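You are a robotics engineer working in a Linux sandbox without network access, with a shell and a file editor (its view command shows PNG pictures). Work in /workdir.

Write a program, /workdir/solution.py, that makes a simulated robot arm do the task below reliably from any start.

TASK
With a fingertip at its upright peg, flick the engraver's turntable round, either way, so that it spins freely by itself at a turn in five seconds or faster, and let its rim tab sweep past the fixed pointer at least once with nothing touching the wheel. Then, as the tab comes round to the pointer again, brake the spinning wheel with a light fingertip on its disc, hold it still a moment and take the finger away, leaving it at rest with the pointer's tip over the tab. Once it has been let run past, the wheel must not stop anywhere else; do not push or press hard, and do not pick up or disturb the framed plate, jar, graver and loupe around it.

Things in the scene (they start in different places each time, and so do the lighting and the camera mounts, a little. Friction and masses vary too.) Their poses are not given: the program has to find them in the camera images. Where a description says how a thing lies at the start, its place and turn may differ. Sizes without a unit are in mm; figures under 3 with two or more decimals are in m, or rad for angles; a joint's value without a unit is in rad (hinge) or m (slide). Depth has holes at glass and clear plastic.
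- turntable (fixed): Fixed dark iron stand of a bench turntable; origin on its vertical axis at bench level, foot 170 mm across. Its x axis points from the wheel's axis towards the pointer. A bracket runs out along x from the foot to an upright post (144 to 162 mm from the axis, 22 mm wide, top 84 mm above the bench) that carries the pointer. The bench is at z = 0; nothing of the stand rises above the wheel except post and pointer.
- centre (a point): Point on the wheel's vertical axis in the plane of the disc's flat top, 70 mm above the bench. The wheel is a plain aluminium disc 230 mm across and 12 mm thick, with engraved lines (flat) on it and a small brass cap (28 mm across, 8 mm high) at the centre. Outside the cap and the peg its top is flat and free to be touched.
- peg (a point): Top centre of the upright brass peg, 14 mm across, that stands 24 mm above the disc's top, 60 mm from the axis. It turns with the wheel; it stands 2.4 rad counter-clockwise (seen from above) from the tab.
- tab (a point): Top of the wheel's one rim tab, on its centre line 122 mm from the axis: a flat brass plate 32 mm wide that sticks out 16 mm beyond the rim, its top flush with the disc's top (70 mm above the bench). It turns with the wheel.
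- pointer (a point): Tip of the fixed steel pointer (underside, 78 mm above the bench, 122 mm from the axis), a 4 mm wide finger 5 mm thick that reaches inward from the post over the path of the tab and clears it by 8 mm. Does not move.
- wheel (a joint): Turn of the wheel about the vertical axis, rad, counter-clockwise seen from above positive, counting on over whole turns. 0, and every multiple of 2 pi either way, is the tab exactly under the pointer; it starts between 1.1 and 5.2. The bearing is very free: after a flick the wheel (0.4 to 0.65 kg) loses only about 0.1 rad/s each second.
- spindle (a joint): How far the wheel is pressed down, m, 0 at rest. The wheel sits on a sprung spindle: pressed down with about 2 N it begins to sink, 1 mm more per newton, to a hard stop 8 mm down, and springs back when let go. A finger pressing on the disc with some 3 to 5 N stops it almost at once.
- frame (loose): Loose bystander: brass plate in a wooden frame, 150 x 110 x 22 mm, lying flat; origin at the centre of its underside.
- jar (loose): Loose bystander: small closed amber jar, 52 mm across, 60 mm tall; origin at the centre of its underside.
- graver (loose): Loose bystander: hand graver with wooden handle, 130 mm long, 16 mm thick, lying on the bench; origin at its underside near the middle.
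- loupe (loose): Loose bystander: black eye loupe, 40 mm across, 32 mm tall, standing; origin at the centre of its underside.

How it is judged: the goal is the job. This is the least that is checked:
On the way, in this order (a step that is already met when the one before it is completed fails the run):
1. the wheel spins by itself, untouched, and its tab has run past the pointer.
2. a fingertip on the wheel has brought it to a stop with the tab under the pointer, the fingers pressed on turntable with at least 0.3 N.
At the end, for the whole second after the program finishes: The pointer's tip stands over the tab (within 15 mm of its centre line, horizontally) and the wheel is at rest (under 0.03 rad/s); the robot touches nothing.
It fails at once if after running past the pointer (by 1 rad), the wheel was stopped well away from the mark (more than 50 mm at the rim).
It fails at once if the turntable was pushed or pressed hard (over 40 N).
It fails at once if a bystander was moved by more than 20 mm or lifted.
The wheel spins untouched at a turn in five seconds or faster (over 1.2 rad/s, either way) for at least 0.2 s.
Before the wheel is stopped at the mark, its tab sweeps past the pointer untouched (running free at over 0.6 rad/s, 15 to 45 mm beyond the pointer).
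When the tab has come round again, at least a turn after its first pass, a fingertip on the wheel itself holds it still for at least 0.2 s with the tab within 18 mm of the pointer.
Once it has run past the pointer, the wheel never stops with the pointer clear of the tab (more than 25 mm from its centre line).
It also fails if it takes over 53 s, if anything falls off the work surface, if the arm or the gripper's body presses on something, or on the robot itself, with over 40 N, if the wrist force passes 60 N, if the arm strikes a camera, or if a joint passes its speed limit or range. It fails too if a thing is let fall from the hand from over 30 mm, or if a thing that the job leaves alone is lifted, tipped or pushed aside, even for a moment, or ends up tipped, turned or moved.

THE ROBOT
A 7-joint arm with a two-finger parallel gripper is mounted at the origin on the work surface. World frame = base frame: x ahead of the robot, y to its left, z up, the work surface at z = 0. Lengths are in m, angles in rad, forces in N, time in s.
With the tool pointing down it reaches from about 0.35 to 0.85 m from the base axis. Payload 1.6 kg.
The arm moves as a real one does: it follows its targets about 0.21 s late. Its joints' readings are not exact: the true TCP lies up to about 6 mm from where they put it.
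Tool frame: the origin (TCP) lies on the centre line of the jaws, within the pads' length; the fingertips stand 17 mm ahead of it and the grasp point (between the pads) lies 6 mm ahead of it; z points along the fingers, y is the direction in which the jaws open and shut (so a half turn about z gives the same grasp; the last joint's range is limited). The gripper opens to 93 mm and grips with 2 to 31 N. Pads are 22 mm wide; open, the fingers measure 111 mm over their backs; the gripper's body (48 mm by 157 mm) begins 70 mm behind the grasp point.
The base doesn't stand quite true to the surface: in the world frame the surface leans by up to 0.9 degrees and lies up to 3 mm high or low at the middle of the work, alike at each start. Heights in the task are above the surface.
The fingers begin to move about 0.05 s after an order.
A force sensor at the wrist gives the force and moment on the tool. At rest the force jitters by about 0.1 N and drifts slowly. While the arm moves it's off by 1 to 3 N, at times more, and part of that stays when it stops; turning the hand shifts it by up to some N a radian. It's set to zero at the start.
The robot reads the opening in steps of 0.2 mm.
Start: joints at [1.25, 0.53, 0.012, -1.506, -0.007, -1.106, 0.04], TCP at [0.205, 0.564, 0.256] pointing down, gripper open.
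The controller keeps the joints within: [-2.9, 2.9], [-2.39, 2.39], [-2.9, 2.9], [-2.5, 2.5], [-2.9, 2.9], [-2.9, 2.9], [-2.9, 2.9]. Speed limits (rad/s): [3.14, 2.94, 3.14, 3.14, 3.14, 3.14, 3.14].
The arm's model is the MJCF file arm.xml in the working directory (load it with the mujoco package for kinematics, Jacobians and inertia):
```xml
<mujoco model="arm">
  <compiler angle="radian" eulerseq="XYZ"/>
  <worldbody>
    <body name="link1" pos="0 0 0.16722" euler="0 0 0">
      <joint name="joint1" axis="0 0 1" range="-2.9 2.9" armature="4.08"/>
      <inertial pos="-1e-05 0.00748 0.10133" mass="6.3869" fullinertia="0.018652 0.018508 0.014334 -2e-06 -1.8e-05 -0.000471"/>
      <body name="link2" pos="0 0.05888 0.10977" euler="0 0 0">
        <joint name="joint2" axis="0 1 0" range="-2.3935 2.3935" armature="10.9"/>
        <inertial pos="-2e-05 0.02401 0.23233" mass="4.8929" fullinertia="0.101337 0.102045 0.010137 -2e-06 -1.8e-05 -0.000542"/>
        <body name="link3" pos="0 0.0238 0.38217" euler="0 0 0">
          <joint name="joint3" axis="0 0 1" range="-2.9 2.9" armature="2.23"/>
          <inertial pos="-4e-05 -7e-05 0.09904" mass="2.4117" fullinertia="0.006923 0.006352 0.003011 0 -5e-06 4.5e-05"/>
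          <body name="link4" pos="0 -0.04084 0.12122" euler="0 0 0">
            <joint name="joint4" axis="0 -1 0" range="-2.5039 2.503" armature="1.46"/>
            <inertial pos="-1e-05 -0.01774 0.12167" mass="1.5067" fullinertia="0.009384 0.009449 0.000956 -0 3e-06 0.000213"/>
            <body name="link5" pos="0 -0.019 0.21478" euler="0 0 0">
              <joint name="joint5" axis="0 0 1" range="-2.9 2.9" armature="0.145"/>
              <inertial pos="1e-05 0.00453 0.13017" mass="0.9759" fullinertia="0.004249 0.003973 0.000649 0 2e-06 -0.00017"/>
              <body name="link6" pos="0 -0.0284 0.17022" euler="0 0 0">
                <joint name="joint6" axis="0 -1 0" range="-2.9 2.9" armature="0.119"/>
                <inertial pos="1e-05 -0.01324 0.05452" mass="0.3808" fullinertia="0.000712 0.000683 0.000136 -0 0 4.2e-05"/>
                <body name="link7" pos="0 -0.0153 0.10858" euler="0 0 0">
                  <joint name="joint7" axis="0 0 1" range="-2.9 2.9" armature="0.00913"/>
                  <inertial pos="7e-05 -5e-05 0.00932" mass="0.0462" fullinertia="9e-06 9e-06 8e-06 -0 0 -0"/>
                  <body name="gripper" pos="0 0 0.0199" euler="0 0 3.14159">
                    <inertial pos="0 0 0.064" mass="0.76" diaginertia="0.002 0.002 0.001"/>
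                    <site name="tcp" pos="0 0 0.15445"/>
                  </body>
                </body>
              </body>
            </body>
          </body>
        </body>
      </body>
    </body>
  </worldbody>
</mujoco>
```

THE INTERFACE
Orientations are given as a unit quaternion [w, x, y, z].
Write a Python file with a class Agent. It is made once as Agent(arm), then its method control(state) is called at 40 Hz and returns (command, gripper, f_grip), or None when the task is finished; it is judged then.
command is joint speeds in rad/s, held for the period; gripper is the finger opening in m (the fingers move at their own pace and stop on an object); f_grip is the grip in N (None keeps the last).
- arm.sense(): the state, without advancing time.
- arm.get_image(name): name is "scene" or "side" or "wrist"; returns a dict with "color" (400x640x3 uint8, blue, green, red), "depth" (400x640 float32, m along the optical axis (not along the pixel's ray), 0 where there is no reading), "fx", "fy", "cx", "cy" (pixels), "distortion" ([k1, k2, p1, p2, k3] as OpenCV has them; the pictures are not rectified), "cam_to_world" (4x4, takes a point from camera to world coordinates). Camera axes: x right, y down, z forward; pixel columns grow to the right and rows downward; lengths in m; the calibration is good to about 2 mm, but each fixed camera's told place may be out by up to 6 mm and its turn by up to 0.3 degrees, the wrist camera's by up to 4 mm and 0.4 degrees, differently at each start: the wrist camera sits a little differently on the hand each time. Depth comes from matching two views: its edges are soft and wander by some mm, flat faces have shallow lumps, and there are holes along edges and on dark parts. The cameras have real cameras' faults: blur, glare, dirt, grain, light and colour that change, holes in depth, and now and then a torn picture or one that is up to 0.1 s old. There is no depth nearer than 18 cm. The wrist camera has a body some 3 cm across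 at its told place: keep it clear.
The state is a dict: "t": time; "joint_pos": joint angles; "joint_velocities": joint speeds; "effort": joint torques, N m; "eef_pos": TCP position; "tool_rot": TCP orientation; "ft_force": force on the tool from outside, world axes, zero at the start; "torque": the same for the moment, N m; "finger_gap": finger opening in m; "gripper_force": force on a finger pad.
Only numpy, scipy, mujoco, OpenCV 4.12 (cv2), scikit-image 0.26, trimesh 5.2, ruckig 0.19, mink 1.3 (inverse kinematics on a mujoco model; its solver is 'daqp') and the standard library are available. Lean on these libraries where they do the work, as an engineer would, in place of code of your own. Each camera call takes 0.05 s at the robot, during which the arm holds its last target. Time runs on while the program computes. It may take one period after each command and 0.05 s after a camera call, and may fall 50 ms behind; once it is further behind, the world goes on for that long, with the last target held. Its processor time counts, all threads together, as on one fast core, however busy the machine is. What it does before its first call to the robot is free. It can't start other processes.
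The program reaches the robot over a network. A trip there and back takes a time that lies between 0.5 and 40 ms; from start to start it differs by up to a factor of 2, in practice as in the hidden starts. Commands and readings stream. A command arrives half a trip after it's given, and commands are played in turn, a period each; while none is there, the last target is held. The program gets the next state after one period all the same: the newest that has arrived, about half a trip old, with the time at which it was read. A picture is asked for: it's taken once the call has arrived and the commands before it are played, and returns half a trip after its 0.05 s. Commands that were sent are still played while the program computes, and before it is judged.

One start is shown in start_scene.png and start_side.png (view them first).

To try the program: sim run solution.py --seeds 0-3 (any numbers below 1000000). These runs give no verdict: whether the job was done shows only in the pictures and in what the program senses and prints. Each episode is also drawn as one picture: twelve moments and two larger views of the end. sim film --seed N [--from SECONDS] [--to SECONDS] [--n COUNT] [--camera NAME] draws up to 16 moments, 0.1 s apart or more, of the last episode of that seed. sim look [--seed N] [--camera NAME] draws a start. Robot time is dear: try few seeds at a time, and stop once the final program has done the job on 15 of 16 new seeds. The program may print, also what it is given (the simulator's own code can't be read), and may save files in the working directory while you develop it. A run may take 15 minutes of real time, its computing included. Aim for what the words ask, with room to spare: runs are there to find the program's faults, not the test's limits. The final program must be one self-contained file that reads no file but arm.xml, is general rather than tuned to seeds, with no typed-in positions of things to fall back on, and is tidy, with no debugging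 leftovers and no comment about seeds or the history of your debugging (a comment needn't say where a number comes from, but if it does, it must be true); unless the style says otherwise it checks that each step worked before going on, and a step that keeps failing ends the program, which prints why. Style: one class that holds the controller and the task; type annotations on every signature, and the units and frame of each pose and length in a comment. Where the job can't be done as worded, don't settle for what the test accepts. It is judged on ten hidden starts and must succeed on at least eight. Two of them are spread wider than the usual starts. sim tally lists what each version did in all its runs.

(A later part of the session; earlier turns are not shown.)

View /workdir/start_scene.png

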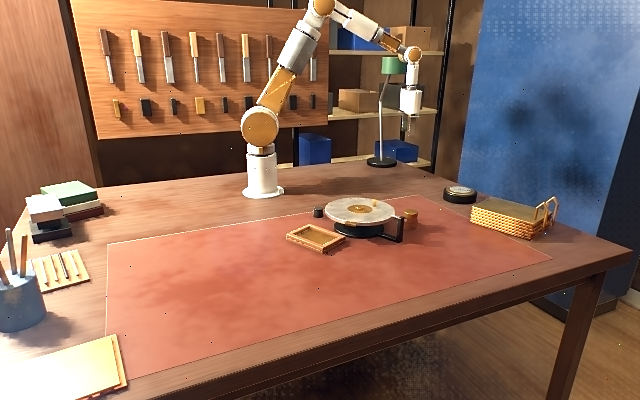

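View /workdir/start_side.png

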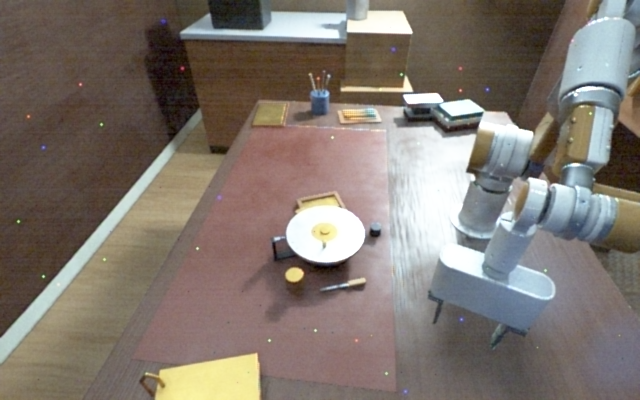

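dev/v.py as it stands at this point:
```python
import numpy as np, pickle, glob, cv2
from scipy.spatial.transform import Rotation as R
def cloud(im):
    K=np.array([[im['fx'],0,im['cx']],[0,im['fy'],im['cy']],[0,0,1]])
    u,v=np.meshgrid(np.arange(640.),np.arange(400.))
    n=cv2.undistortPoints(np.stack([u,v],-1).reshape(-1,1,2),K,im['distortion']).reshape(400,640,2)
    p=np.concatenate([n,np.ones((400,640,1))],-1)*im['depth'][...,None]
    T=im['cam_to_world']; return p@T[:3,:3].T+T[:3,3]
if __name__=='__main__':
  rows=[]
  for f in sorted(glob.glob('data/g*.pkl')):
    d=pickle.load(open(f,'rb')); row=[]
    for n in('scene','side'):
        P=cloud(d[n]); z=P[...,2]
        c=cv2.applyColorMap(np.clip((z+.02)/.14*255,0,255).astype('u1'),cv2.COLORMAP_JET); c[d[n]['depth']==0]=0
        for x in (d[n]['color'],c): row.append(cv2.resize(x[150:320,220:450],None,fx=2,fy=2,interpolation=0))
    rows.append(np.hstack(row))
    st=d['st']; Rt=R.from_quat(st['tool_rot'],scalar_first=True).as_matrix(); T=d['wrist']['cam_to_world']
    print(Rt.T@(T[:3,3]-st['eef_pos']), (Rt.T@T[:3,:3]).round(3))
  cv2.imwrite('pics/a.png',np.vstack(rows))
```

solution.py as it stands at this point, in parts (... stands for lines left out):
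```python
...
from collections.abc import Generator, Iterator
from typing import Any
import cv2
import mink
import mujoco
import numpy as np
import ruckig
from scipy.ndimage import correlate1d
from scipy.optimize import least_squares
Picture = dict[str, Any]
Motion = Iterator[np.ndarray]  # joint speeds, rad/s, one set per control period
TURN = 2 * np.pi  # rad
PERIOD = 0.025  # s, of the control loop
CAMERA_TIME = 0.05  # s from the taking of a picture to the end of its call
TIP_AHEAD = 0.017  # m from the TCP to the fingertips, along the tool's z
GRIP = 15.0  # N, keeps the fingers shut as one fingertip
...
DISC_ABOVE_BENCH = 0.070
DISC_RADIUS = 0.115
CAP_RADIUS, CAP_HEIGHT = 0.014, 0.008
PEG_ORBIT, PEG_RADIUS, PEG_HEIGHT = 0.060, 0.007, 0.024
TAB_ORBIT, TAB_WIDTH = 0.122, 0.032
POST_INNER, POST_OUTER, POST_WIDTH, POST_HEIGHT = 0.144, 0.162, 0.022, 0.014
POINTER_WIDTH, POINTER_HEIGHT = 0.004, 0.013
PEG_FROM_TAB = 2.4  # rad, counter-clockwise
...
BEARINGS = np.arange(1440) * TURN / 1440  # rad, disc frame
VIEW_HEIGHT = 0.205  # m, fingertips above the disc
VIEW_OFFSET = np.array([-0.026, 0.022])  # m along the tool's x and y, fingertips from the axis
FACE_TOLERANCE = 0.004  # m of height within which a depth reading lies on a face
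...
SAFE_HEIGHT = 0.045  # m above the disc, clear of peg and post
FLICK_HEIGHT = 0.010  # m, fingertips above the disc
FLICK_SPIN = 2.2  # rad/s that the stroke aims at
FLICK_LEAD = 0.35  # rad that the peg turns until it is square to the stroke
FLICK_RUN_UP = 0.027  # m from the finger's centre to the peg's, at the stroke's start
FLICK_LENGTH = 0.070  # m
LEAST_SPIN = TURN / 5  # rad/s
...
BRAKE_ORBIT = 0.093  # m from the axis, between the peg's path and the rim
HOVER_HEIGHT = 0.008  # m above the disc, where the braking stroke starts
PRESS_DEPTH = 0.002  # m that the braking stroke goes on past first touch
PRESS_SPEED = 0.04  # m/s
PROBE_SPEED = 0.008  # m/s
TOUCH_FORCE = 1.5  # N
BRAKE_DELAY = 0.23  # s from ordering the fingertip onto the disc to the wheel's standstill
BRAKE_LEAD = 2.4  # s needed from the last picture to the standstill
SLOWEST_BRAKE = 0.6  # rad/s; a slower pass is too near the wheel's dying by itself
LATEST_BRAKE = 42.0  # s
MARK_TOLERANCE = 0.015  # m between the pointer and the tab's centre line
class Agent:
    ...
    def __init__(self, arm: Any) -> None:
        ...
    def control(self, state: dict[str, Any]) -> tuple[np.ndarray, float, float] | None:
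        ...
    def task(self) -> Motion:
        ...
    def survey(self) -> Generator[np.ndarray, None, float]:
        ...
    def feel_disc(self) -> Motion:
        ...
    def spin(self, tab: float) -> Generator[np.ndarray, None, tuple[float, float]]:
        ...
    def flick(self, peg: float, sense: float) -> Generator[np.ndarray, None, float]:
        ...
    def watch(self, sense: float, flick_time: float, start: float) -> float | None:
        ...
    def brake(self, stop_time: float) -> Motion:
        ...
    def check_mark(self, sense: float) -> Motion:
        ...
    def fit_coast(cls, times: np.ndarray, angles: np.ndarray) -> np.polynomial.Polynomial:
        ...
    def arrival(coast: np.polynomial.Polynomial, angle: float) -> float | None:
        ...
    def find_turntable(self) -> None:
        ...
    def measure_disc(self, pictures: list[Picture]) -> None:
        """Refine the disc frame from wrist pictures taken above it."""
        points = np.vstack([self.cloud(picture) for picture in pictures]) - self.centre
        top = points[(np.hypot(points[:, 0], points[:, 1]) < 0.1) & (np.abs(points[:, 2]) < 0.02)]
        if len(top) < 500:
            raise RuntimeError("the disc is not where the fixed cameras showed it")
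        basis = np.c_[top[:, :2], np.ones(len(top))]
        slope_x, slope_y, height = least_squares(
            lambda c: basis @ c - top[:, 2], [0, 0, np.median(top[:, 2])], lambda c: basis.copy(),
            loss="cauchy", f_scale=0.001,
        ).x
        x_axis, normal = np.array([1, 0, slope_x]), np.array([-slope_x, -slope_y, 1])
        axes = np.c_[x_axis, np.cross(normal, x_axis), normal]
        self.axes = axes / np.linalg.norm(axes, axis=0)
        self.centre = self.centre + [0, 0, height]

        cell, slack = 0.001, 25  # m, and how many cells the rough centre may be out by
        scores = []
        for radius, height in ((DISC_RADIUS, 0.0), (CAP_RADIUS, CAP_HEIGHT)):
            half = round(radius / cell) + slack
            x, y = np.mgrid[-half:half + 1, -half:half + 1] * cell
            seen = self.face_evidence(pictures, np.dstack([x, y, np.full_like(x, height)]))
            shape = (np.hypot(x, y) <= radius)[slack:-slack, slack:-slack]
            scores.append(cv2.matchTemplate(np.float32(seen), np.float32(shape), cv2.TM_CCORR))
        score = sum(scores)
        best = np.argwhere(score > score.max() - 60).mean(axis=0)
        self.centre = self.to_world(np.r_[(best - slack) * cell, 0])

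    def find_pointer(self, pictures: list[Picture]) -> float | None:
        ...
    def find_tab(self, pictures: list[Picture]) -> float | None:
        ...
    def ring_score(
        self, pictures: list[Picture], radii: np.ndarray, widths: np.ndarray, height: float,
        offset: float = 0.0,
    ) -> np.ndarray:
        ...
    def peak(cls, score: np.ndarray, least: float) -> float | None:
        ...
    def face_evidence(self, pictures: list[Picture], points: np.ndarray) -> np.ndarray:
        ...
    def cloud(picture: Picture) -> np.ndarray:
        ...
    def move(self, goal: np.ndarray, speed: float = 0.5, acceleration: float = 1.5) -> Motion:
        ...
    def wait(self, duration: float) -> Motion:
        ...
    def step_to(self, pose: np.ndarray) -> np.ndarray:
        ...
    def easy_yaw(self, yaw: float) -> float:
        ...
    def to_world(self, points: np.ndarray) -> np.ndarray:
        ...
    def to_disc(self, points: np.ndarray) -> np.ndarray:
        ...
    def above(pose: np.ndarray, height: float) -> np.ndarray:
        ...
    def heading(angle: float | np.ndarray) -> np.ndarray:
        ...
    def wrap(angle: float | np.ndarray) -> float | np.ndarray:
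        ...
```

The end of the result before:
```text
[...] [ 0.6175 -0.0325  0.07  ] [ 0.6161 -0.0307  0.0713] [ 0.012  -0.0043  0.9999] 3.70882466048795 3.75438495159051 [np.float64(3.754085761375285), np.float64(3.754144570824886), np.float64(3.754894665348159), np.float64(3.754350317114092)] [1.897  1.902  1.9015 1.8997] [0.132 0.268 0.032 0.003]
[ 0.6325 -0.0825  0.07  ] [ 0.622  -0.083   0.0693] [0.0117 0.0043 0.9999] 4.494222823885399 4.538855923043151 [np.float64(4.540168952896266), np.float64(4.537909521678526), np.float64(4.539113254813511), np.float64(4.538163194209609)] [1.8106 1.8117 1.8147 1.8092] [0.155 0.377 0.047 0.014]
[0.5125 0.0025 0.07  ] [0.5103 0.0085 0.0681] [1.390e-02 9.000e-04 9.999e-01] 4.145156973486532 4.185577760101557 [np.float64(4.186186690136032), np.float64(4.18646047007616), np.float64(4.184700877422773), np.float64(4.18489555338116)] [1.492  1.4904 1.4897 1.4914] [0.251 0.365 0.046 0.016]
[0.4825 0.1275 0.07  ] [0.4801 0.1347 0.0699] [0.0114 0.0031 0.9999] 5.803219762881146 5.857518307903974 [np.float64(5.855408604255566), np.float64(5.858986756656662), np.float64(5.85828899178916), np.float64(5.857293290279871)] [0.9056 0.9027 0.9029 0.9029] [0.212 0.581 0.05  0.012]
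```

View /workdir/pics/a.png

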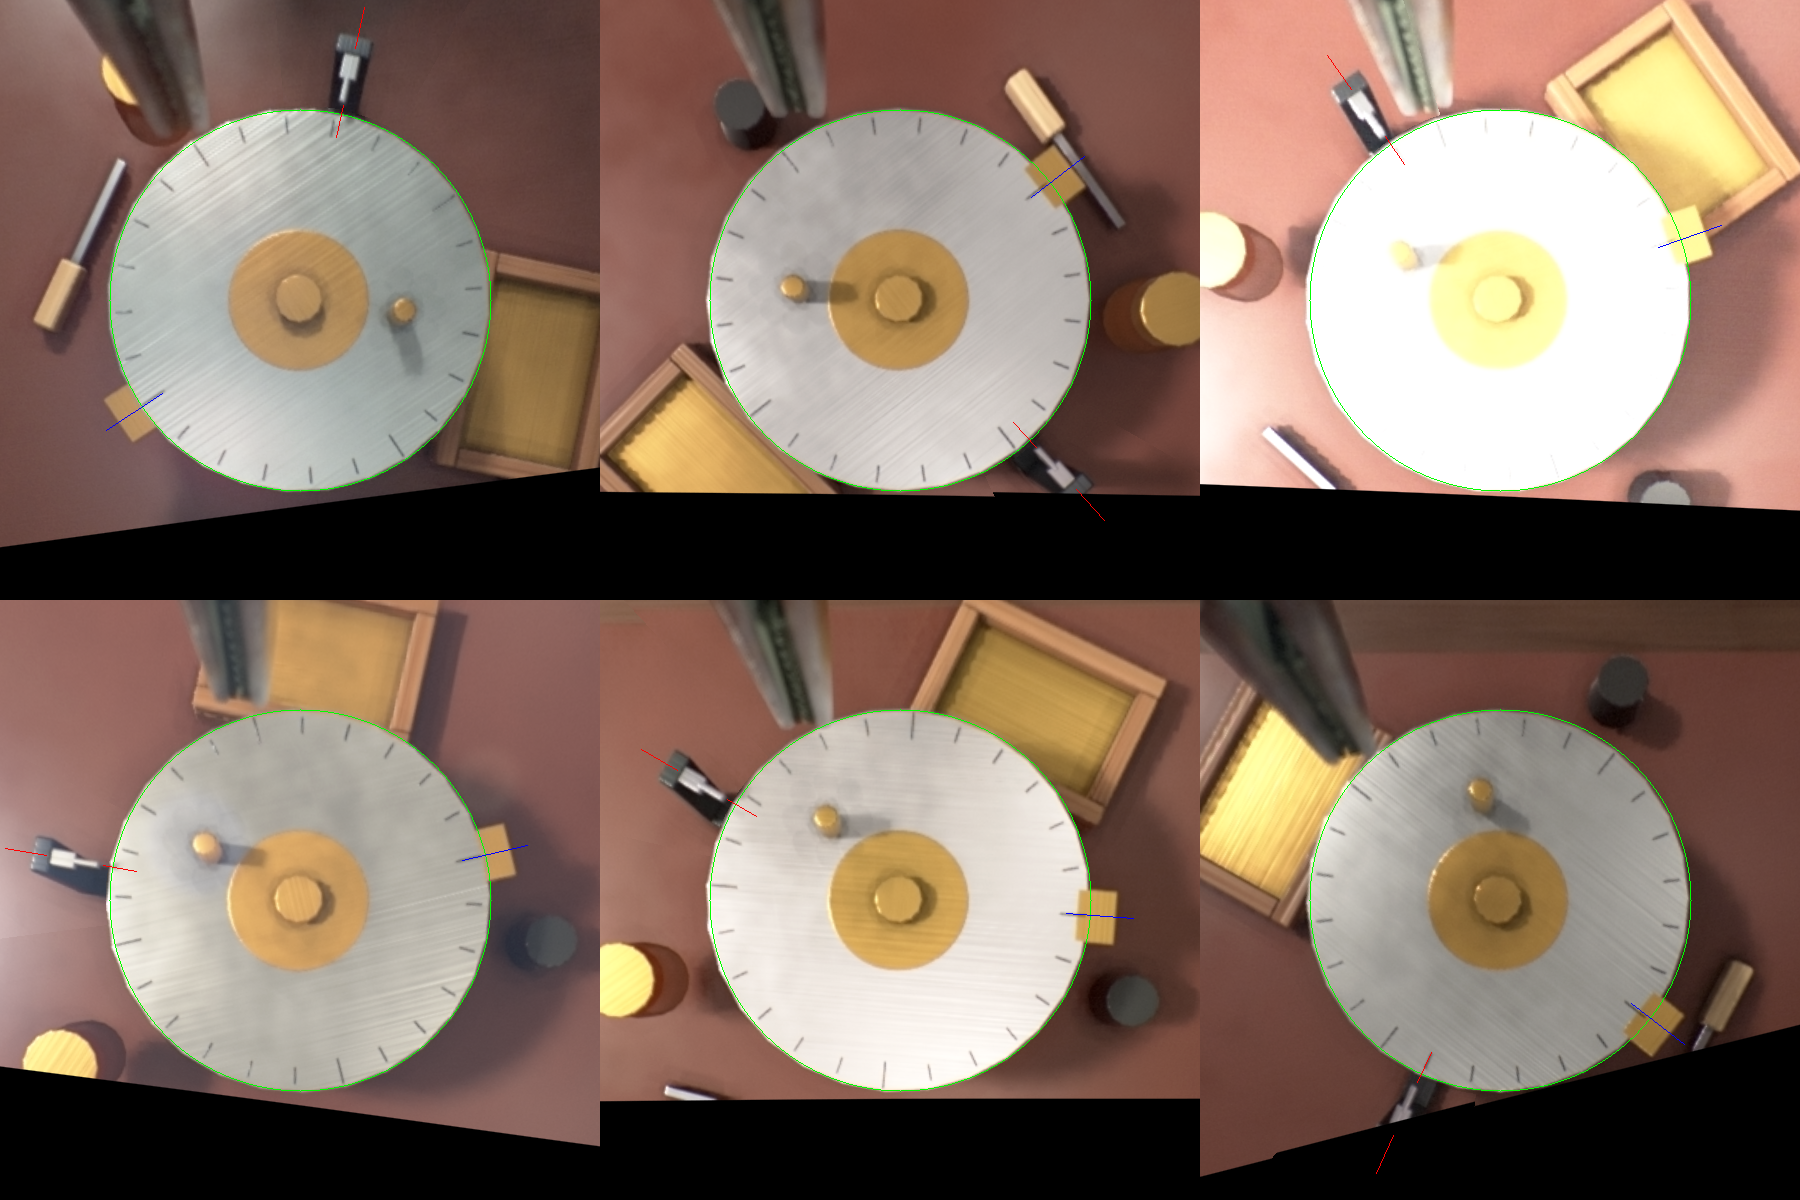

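```bash
cd /workdir; sed -i 's/cell, slack = 0.001, 25 /cell, slack = 0.001, 40 /; s/for picture in pictures\]) - self.centre/for picture in pictures])[::5] - self.centre/' solution.py
cat > dev/hook.py <<'E'

import pickle, time as _t
_Base=Agent
class Agent(_Base):
    def __init__(s,arm):
        s.L=dict(log=[],tabs=[],ev=[],pics=[]); super().__init__(arm)
    def control(s,st):
        r=super().control(st)
        s.L['log'].append(np.r_[st['t'],s.pose,st['eef_pos']-[0,0,.017],st['ft_force'],st['joint_pos']])
        if r is None:
            s.L.update(centre=s.centre,axes=s.axes,pointer=s.pointer,spot=s.spot)
            n='/workdir/data/r%d.pkl'%(_t.time()*1000%1e8); print(n,s.centre.round(4),round(s.pointer,3),s.spot.round(4),[(e[0],round(e[1],2)) for e in s.L['ev']])
            pickle.dump(s.L,open(n,'wb'))
        return r
    def find_tab(s,p):
        r=super().find_tab(p)
        s.L['tabs'].append((s.arm.sense()['t'],np.nan if r is None else r,len(p)))
        if len(p)>1 or len(s.L['tabs'])%25==0: s.L['pics'].append(p[-1])
        return r
    def brake(s,t):
        s.L['ev'].append(('stop',t)); yield from super().brake(t)
    def flick(s,*a):
        s.L['ev'].append(('flick0',s.state['t'])); r=yield from super().flick(*a); s.L['ev'].append(('flick',r)); s.L['sense']=a[1]; return r
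E
cat solution.py dev/hook.py > dev/t.py; sim run dev/t.py --seeds 0-1
```

```text
seed 0: ran (26.43 s, 0.06 s of it while the program computed)
  peaks (forces smoothed over 0.04 s; joint_speed as a share of its limit): {'wrist_N': 4.54, 'joint_speed': 0.56}
  printed:
    Flicked to 2.26 rad/s; braking at 1.21 rad/s after 2 free pass(es).
    Held the wheel with 4.2 N.
    Done: the tab rests +6.2 mm past the pointer.
    /workdir/data/r18011630.pkl [ 0.6182 -0.0297  0.0711] 3.75 [ 0.7111 -0.0341  0.0675 -0.9593] [('flick0', 8.31), ('flick', 11.36), ('stop', np.float64(20.65))]
seed 1: ran (31.35 s)
  peaks (forces smoothed over 0.04 s; joint_speed as a share of its limit): {'wrist_N': 4.12, 'joint_speed': 0.55}
  printed:
    Flicked to 2.17 rad/s; braking at 0.68 rad/s after 3 free pass(es).
    Held the wheel with 3.7 N.
    Done: the tab rests -1.7 mm past the pointer.
    /workdir/data/r18108864.pkl [0.574  0.083  0.0709] 2.922 [0.666  0.0963 0.0682 1.2654] [('flick0', 6.8), ('flick', 10.32), ('stop', np.float64(25.59))]
seed 0 drawn, picture: /workdir/pics/film_12_0.png
seed 1 drawn, picture: /workdir/pics/film_12_1.png
2 run
```

View /workdir/pics/film_12_0.png

```bash
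cd /workdir; python -c "import matplotlib; print('mpl')"; cat > dev/an.py <<'E'
import sys,pickle,glob,os,numpy as np
np.set_printoptions(linewidth=200,suppress=True,precision=3)
n=int(sys.argv[1]); V=len(sys.argv)>2
for f in sorted(glob.glob('data/r*.pkl'),key=os.path.getmtime)[-n:]:
    d=pickle.load(open(f,'rb')); L=np.array(d['log']); ev=dict(d['ev']); T=np.array(d['tabs'])
    w=T[T[:,2]==1]; nn=np.isnan(w[:,1]).sum(); w=w[~np.isnan(w[:,1])]
    t=w[:,0]-w[0,0]; a=np.unwrap(w[:,1])*d['sense']; k=np.ones(len(t),bool)
    for _ in range(4): c=np.polyfit(t[k],a[k],3); r=a-np.polyval(c,t); k=abs(r)<max(.03,2.5*r[k].std())
    print(f,'n',len(t),'miss',nn,'out',(~k).sum(),'rms',r[k].std().round(4),'w',np.polyval(np.polyder(c),t[[0,-1]]),'a',np.polyval(np.polyder(c,2),t[[0,-1]]),'first',round(w[0,0]-ev['flick'],2),'last',round(ev.get('stop',0)-w[-1,0],2))
    if V:
        print((r*1000).round().astype(int)); print(np.diff(t)[:30])
        z=d['spot'][2]
        for name,m in (('probe',(L[:,0]<ev['flick0'])&(L[:,7]<z+.006)),('flick',abs(L[:,0]-ev['flick']+.1)<.5),('brake',(L[:,0]>ev['stop']-1)&(L[:,0]<ev['stop']+2))):
            print(name)
            for l in L[m][::2]: print(round(l[0]-ev['stop' if name=='brake' else 'flick'],3),((l[1:4]-d['spot'][:3])*1e3).round(1),((l[5:8]-d['spot'][:3])*1e3).round(1),l[8:11].round(1))
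E
python dev/an.py 2; python dev/an.py 1 v; sim film --seed 0 --from 10.2 --to 11.9 --n 12 --camera wrist
```

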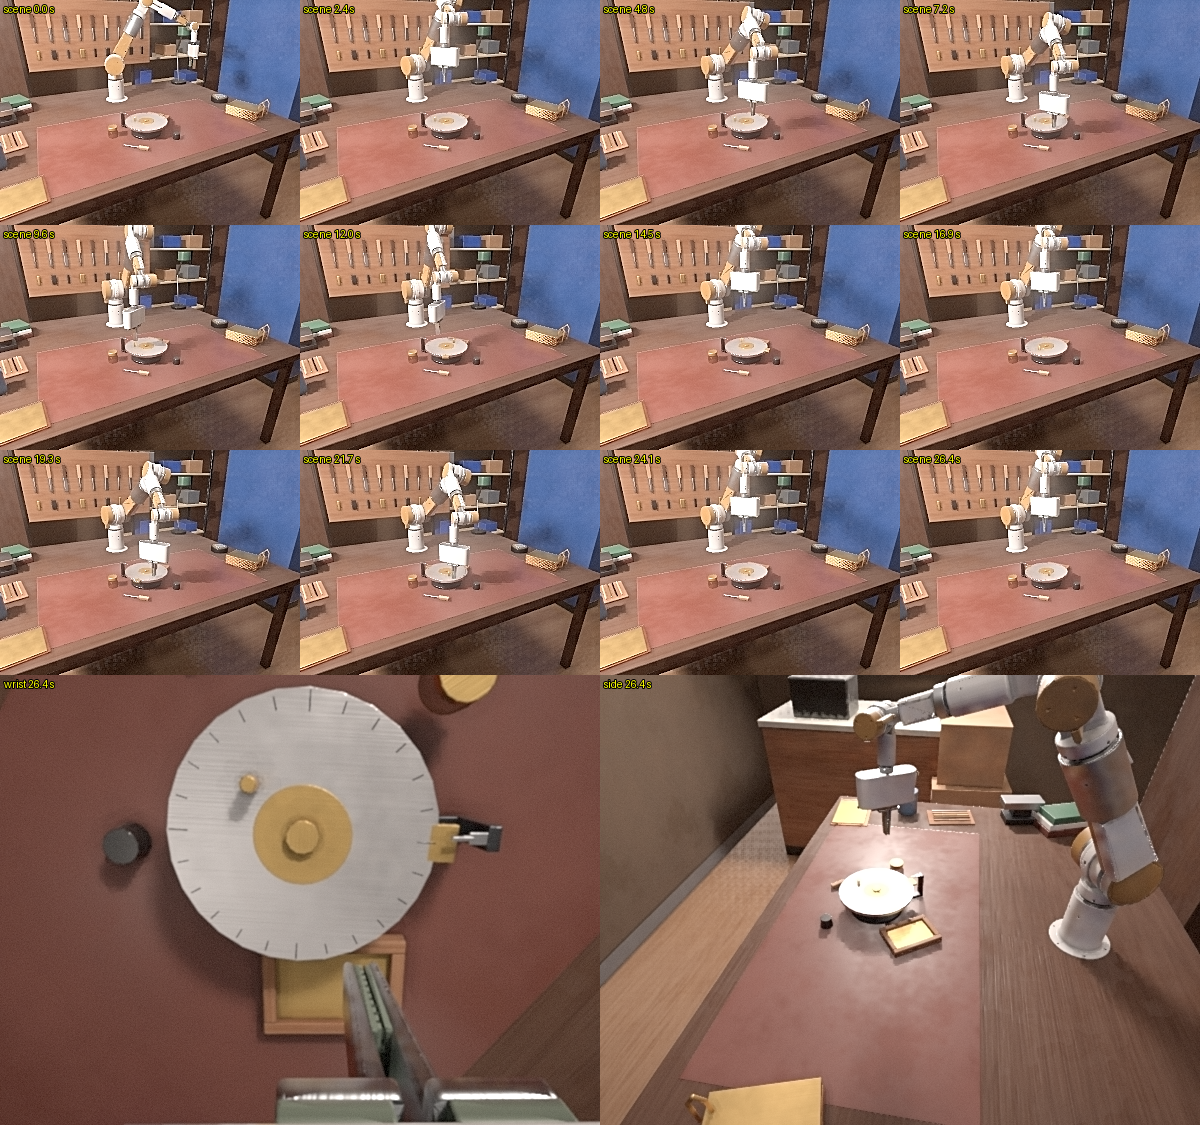

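```text
data/r18011630.pkl n 50 miss 22 out 0 rms 0.0042 w [1.94  1.504] a [-0.077 -0.146] first 2.62 last 2.77
data/r18108864.pkl n 139 miss 14 out 0 rms 0.0055 w [1.906 0.952] a [-0.099 -0.098] first 2.86 last 2.74
data/r18108864.pkl n 139 miss 14 out 0 rms 0.0055 w [1.906 0.952] a [-0.099 -0.098] first 2.86 last 2.74
[ 12  -3  -3  -3  -1   0  -3  -2  17  -2  -1  -4  -5  14   2  -3   0   1  12  -2  -2  12  -6  -5  -4  -4  -6  -8   8   0  -2  -4  -5  -6  -6 -12   3  -6   1  -2  -2  -6  -7  -5   8  -7   1   8  -5
  -3  -3  -1  15  -2   2  12   2   1   0   1  12  -1   1  12  -2  -1  -5   3   5   3   2   2  16   3   2   2   0  -2  -3  -3  11  -2  -3  11   0  -2  -3  -7   5   1  -1   9  -4  -7  -3  -6  -1  -5
 -11   0  -2  -1   1   0   0  -2  -4   7  -5  -5  -3  -4  -5  -6  -4   6  -3  -2   3  -1   0   0   0   8  -1   1   8   2   1   0  -2   5   0   0   6  -1  -2   0   1]
[0.067 0.067 0.058 0.067 0.067 0.058 0.067 0.058 0.067 0.067 0.058 0.067 0.442 0.067 0.067 0.058 0.067 0.058 0.067 0.067 0.058 0.067 0.067 0.058 0.067 0.067 0.125 0.058 0.067 0.067]
probe
-4.75 [0.  0.  3.8] [ 0.3 -0.   5.9] [0.5 0.3 0.2]
-4.7 [0.  0.  3.4] [ 0.3 -0.   5.5] [-0.2  0.5  0.2]
-4.65 [0. 0. 3.] [ 0.3 -0.   5.1] [0.1 0.5 0.1]
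-4.6 [0.  0.  2.6] [ 0.3 -0.   4.7] [-0.1  0.4  0. ]
-4.55 [0.  0.  2.2] [ 0.3 -0.   4.3] [0.  0.4 0.2]
-4.5 [0.  0.  1.8] [ 0.3 -0.   3.9] [0.  0.1 0.1]
-4.45 [0.  0.  1.4] [ 0.3 -0.   3.5] [-0.   0.1  0.1]
-4.4 [0. 0. 1.] [ 0.3 -0.   3.1] [-0.3  0.6 -0.2]
-4.35 [0.  0.  0.6] [ 0.3 -0.   2.7] [-0.6  0.3  0. ]
-4.3 [0.  0.  0.2] [ 0.3 -0.   2.3] [-0.   0.2  0.1]
-4.25 [ 0.   0.  -0.2] [ 0.3 -0.   1.9] [0.3 0.  0.5]
-4.2 [ 0.   0.  -0.6] [ 0.3 -0.   1.5] [ 0.2  0.5 -0. ]
-4.15 [ 0.  0. -1.] [ 0.3 -0.   1.1] [-0.2  0.3  0.1]
-4.1 [ 0.   0.  -1.4] [ 0.3 -0.   0.7] [-0.2  0.7  0.3]
-4.05 [ 0.   0.  -1.8] [ 0.4 -0.   0.4] [-0.2  0.4  1.3]
-4.0 [ 0.   0.  -2.2] [ 0.5 -0.1  0.1] [-0.6  0.4  1.7]
-3.95 [ 0.   0.  -1.8] [ 0.5 -0.1 -0.1] [-0.9  0.5  2.6]
-3.9 [0.  0.  0.8] [ 0.5 -0.1 -0.4] [-0.6  0.6  3.3]
-3.85 [0. 0. 7.] [ 0.5 -0.1 -0.7] [-0.3  0.3  3. ]
-3.8 [ 0.   0.  16.4] [ 0.5 -0.1 -0.9] [-0.   0.1  3.2]
-3.75 [ 0.   0.  26.8] [ 0.5 -0.1 -0.8] [1.  0.7 3.1]
-3.7 [ 0.   0.  36.1] [ 0.  -0.1  0.6] [ 1.9  0.4 -0.4]
-3.65 [ 0.   0.  42.2] [-1.6 -0.4  3.9] [-0.7 -0.5 -0.7]
flick
-0.6 [-73.   50.1  10.8] [-57.3  53.1  10.7] [-4.2  3.8  0.1]
-0.55 [-79.4  48.8  10.9] [-58.6  52.5  10.6] [-4.9  3.5  0.7]
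-0.5 [-85.9  47.5  11. ] [-61.2  51.7  10.4] [-3.6  4.1  0.6]
-0.45 [-92.3  46.2  11.1] [-64.9  50.9  10.4] [-4.1  3.6  0.5]
-0.4 [-98.8  44.9  11.2] [-68.8  50.6  10.7] [-1.2  7.5  0.2]
-0.35 [-105.3   43.6   11.3] [-74.6  49.9  11. ] [-5.2  4.3 -0.4]
-0.3 [-111.6   42.3   11.4] [-80.9  48.5  11.2] [-4.2  3.7  0. ]
-0.25 [-117.2   41.1   11.5] [-87.1  47.1  11.4] [-3.6  3.8  0.2]
-0.2 [-121.4   40.3   11.5] [-93.3  45.8  11.6] [-3.8  3.6  0.8]
-0.15 [-124.1   39.8   11.6] [-99.6  44.5  11.8] [-4.4  4.6  0.8]
-0.1 [-125.3   39.5   11.6] [-105.6   43.4   12. ] [-4.4  3.6  0.7]
-0.05 [-125.6   39.5   11.6] [-111.2   42.3   12.1] [-4.5  2.3  0.9]
0.0 [-125.6   39.5   11.6] [-115.8   41.4   12.3] [-4.2  2.6  0.6]
0.05 [-125.6   39.5   12.9] [-119.2   40.8   12.5] [-4.5  3.5  0.3]
0.1 [-125.6   39.5   17.2] [-121.4   40.4   12.5] [-5.   3.7  0.4]
0.15 [-125.6   39.5   25.2] [-122.7   40.2   12.4] [-4.2  3.9 -0. ]
0.2 [-125.6   39.5   35.2] [-123.5   39.9   12.5] [-4.7  3.8 -0.3]
0.25 [-125.6   39.5   44.9] [-124.2   39.7   13.5] [-4.2  4.1 -1.1]
0.3 [-125.6   39.5   52.2] [-125.5   39.6   16.2] [-3.4  3.4 -2.3]
0.35 [-125.6   39.5   55.8] [-126.3   39.2   21.3] [-5.7  3.  -0.7]
brake
-0.99 [0. 0. 8.] [ 0.5 -0.1  8.7] [ 0.1  0.4 -0.1]
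-0.94 [0. 0. 8.] [ 0.5 -0.   8.6] [ 0.2  0.6 -0.2]
-0.89 [0. 0. 8.] [ 0.5 -0.   8.5] [ 0.3  0.7 -0. ]
-0.84 [0. 0. 8.] [ 0.4 -0.   8.4] [ 0.4  0.6 -0.2]
-0.79 [0. 0. 8.] [ 0.4 -0.   8.4] [ 0.2  0.5 -0.1]
-0.74 [0. 0. 8.] [ 0.4 -0.   8.3] [0.3 0.3 0.1]
-0.69 [0. 0. 8.] [ 0.4 -0.   8.3] [ 0.3  0.4 -0.1]
-0.64 [0. 0. 8.] [ 0.4 -0.   8.3] [ 0.3  0.4 -0. ]
-0.59 [0. 0. 8.] [ 0.3 -0.   8.2] [0.4 0.3 0. ]
-0.54 [0. 0. 8.] [ 0.3 -0.   8.2] [ 0.3  0.3 -0. ]
-0.49 [0. 0. 8.] [ 0.3 -0.   8.2] [0.4 0.4 0. ]
-0.44 [0. 0. 8.] [ 0.3 -0.   8.2] [0.4 0.4 0.1]
-0.39 [0.  0.  6.4] [ 0.3 -0.   8.2] [0.4 0.4 0.1]
-0.34 [0.  0.  4.4] [ 0.3 -0.   8.2] [0.4 0.4 0.1]
-0.29 [0.  0.  2.4] [ 0.4 -0.   8.1] [0.4 0.5 0.2]
-0.24 [0.  0.  0.4] [ 0.5 -0.   8.1] [0.2 0.4 0.1]
-0.19 [ 0.   0.  -1.6] [0.7 0.  7.6] [0.1 0.3 0.5]
-0.14 [ 0.  0. -2.] [0.8 0.  6.6] [ 0.2 -0.   0.1]
-0.09 [ 0.  0. -2.] [ 0.8 -0.   4.9] [ 0.2  0.2 -0.6]
-0.04 [ 0.  0. -2.] [ 0.6 -0.   2.9] [ 0.6 -0.3 -0.9]
0.01 [ 0.  0. -2.] [ 0.3 -0.   0.9] [ 0.3  0.2 -0.1]
0.06 [ 0.  0. -2.] [ 0.3  0.1 -0.4] [0.2 0.4 2.9]
0.11 [ 0.  0. -2.] [ 0.3 -0.  -0.9] [0.5 0.2 2.9]
0.16 [ 0.  0. -2.] [ 0.4 -0.1 -1.1] [-0.2  0.4  3.6]
0.21 [ 0.  0. -2.] [ 0.4 -0.2 -1.2] [-0.4  0.4  3.6]
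0.26 [ 0.  0. -2.] [ 0.4 -0.2 -1.3] [-0.1  0.5  3.8]
0.31 [ 0.  0. -2.] [ 0.4 -0.2 -1.3] [-0.4  0.6  3.8]
0.36 [ 0.  0. -2.] [ 0.4 -0.1 -1.4] [-0.3  0.6  4. ]
0.41 [ 0.  0. -2.] [ 0.4 -0.1 -1.4] [-0.4  0.4  4. ]
0.46 [ 0.  0. -2.] [ 0.4 -0.1 -1.5] [-0.2  0.3  4. ]
0.51 [ 0.  0. -2.] [ 0.4 -0.1 -1.5] [-0.3  0.2  3.9]
0.56 [ 0.  0. -2.] [ 0.4 -0.1 -1.5] [-0.4  0.2  3.8]
0.61 [ 0.  0. -2.] [ 0.4 -0.1 -1.5] [-0.4  0.4  3.9]
0.66 [ 0.  0. -2.] [ 0.4 -0.  -1.5] [-0.3  0.3  3.8]
0.71 [ 0.  0. -2.] [ 0.4 -0.  -1.6] [-0.4  0.2  3.9]
0.76 [ 0.  0. -2.] [ 0.4 -0.  -1.6] [-0.3  0.2  3.9]
0.81 [ 0.  0. -2.] [ 0.4 -0.  -1.6] [-0.4  0.3  3.9]
0.86 [ 0.  0. -2.] [ 0.4 -0.  -1.7] [-0.5  0.2  3.9]
0.91 [ 0.   0.  -1.2] [ 0.4 -0.  -1.7] [-0.4  0.2  3.8]
0.96 [ 0.   0.  -0.2] [ 0.4 -0.  -1.7] [-0.4  0.1  3.9]
1.01 [0.  0.  0.8] [ 0.4 -0.  -1.7] [-0.4  0.2  4. ]
1.06 [0.  0.  1.8] [ 0.4 -0.  -1.7] [-0.4  0.1  4.1]
1.11 [0.  0.  2.8] [ 0.4 -0.  -1.7] [0.3 0.3 3.9]
1.16 [0.  0.  3.8] [ 0.3 -0.  -1.4] [1.1 0.2 3.6]
1.21 [0.  0.  4.8] [ 0.3 -0.  -0.7] [1.4 0.1 3.4]
1.26 [0.  0.  5.8] [ 0.2 -0.1  0.3] [0.6 0.3 2.5]
1.31 [0.  0.  6.8] [-0.3 -0.2  1.2] [-0.2  0.5  0.7]
1.36 [0.  0.  7.8] [-0.7 -0.2  2. ] [0.1 0.6 0.1]
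1.41 [0. 0. 8.] [-0.8 -0.1  3. ] [0.2 0.4 0.1]
1.46 [0.  0.  8.4] [-0.6 -0.   4.1] [0.  0.8 0.3]
1.51 [ 0.  0. 11.] [-0.3  0.   5.3] [ 0.1 -0.1  0.1]
1.56 [ 0.   0.  17.2] [ 0.  -0.2  6.3] [ 0.5 -0.4 -0. ]
1.61 [ 0.   0.  25.7] [ 0.1 -0.4  7.3] [0.4 0.1 0. ]
1.66 [ 0.   0.  34.5] [-0.  -0.6  8.4] [ 0.2  0.3 -0.2]
1.71 [ 0.   0.  41.2] [-0.4 -0.6 10.7] [ 0.1  0.1 -0.4]
1.76 [ 0.   0.  44.4] [-0.7 -0.6 14.8] [-0.2  0.2 -0.6]
1.81 [ 0.  0. 45.] [-0.6 -0.4 20.8] [ 0.2  0.7 -0. ]
1.86 [-0. -0. 45.] [ 0.1 -0.2 27.9] [ 0.3  0.8 -1.4]
1.91 [-0.5 -0.4 46.1] [ 0.9 -0.1 34.8] [ 0.1 -0.1  1.3]
1.96 [-2.1 -1.7 49.9] [ 1.6  0.  40.1] [ 1.2 -0.7  0.6]
picture: /workdir/pics/part_0_0.png
Traceback (most recent call last):
  File "<string>", line 1, in <module>
    import matplotlib; print('mpl')
    ^^^^^^^^^^^^^^^^^
ModuleNotFoundError: No module named 'matplotlib'
```

View /workdir/pics/part_0_0.png

```bash
cd /workdir; cat > dev/v3.py <<'E'
from v import *
import os,sys
rows=[]
for f in sorted(glob.glob('data/r*.pkl'),key=os.path.getmtime)[-2:]:
    d=pickle.load(open(f,'rb')); print(np.array(d['tabs'])[:75,1].round(2),d['pointer'])
    row=[]
    for im in d['pics'][:3]+d['pics'][-1:]:
        z=cloud(im)[...,2]
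        c=cv2.applyColorMap(np.clip((z-.03)/.07*255,0,255).astype('u1'),cv2.COLORMAP_JET); c[im['depth']==0]=0
        row.append(np.vstack([im['color'][:320,80:560],c[:320,80:560]]))
    rows.append(np.hstack(row))
cv2.imwrite('pics/a.png',np.vstack(rows))
E
python dev/v3.py
```

View /workdir/pics/a.png

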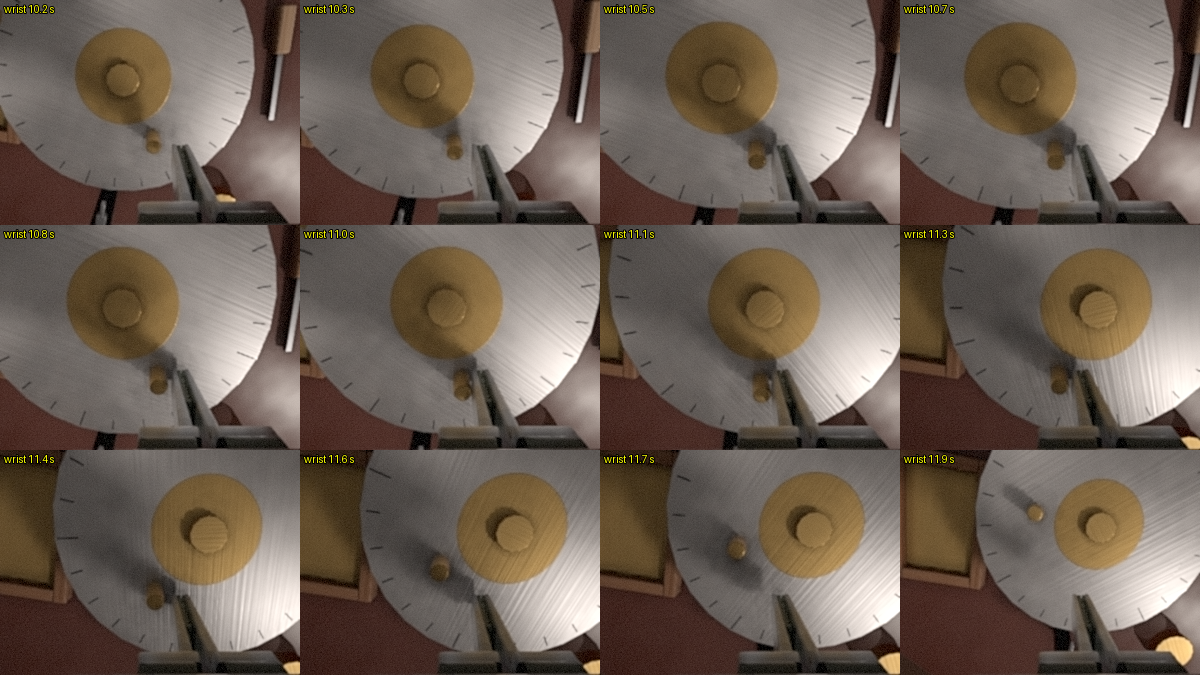

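```text
[ nan 1.89  nan  nan  nan  nan 1.84 1.74 1.62 1.51 1.4  1.29  nan 1.06
 0.95 0.84 0.73 0.62 0.51 0.4  0.3  0.19 0.08 6.26 6.15 6.04 5.94 5.82
 5.72  nan  nan  nan  nan  nan  nan  nan  nan 4.78 4.68  nan  nan  nan
 4.27 4.17 4.07 3.97 3.86 3.77 3.67 3.58 3.47 3.37 3.28 3.18 3.08 2.99
 2.89 2.8   nan 2.61 2.51  nan  nan  nan  nan  nan 1.95 1.86 1.78 1.69
 1.6  1.51 1.41 1.32 3.7 ] 3.750493891780811
[5.3  5.7  5.81 5.94 6.05 6.18 0.02 0.13 0.25 0.38 0.48 0.61 0.71 0.83
  nan  nan  nan  nan  nan  nan 1.65 1.76 1.87 1.98 2.09 2.21 2.31 2.43
 2.54 2.64 2.76 2.86 2.97 3.08  nan 3.29 3.41 3.51 3.62 3.72 3.83 3.94
 4.03 4.14 4.25 4.35 4.46 4.55 4.66 4.76 4.86 4.96 5.07 5.16 5.27 5.37
 5.46 5.57 5.66 5.76 5.87 5.95 6.06 6.16 6.25 0.07 0.15 0.25 0.35 0.44
 0.54 0.63 0.72 0.81 0.9 ] 2.9222409751210385
```

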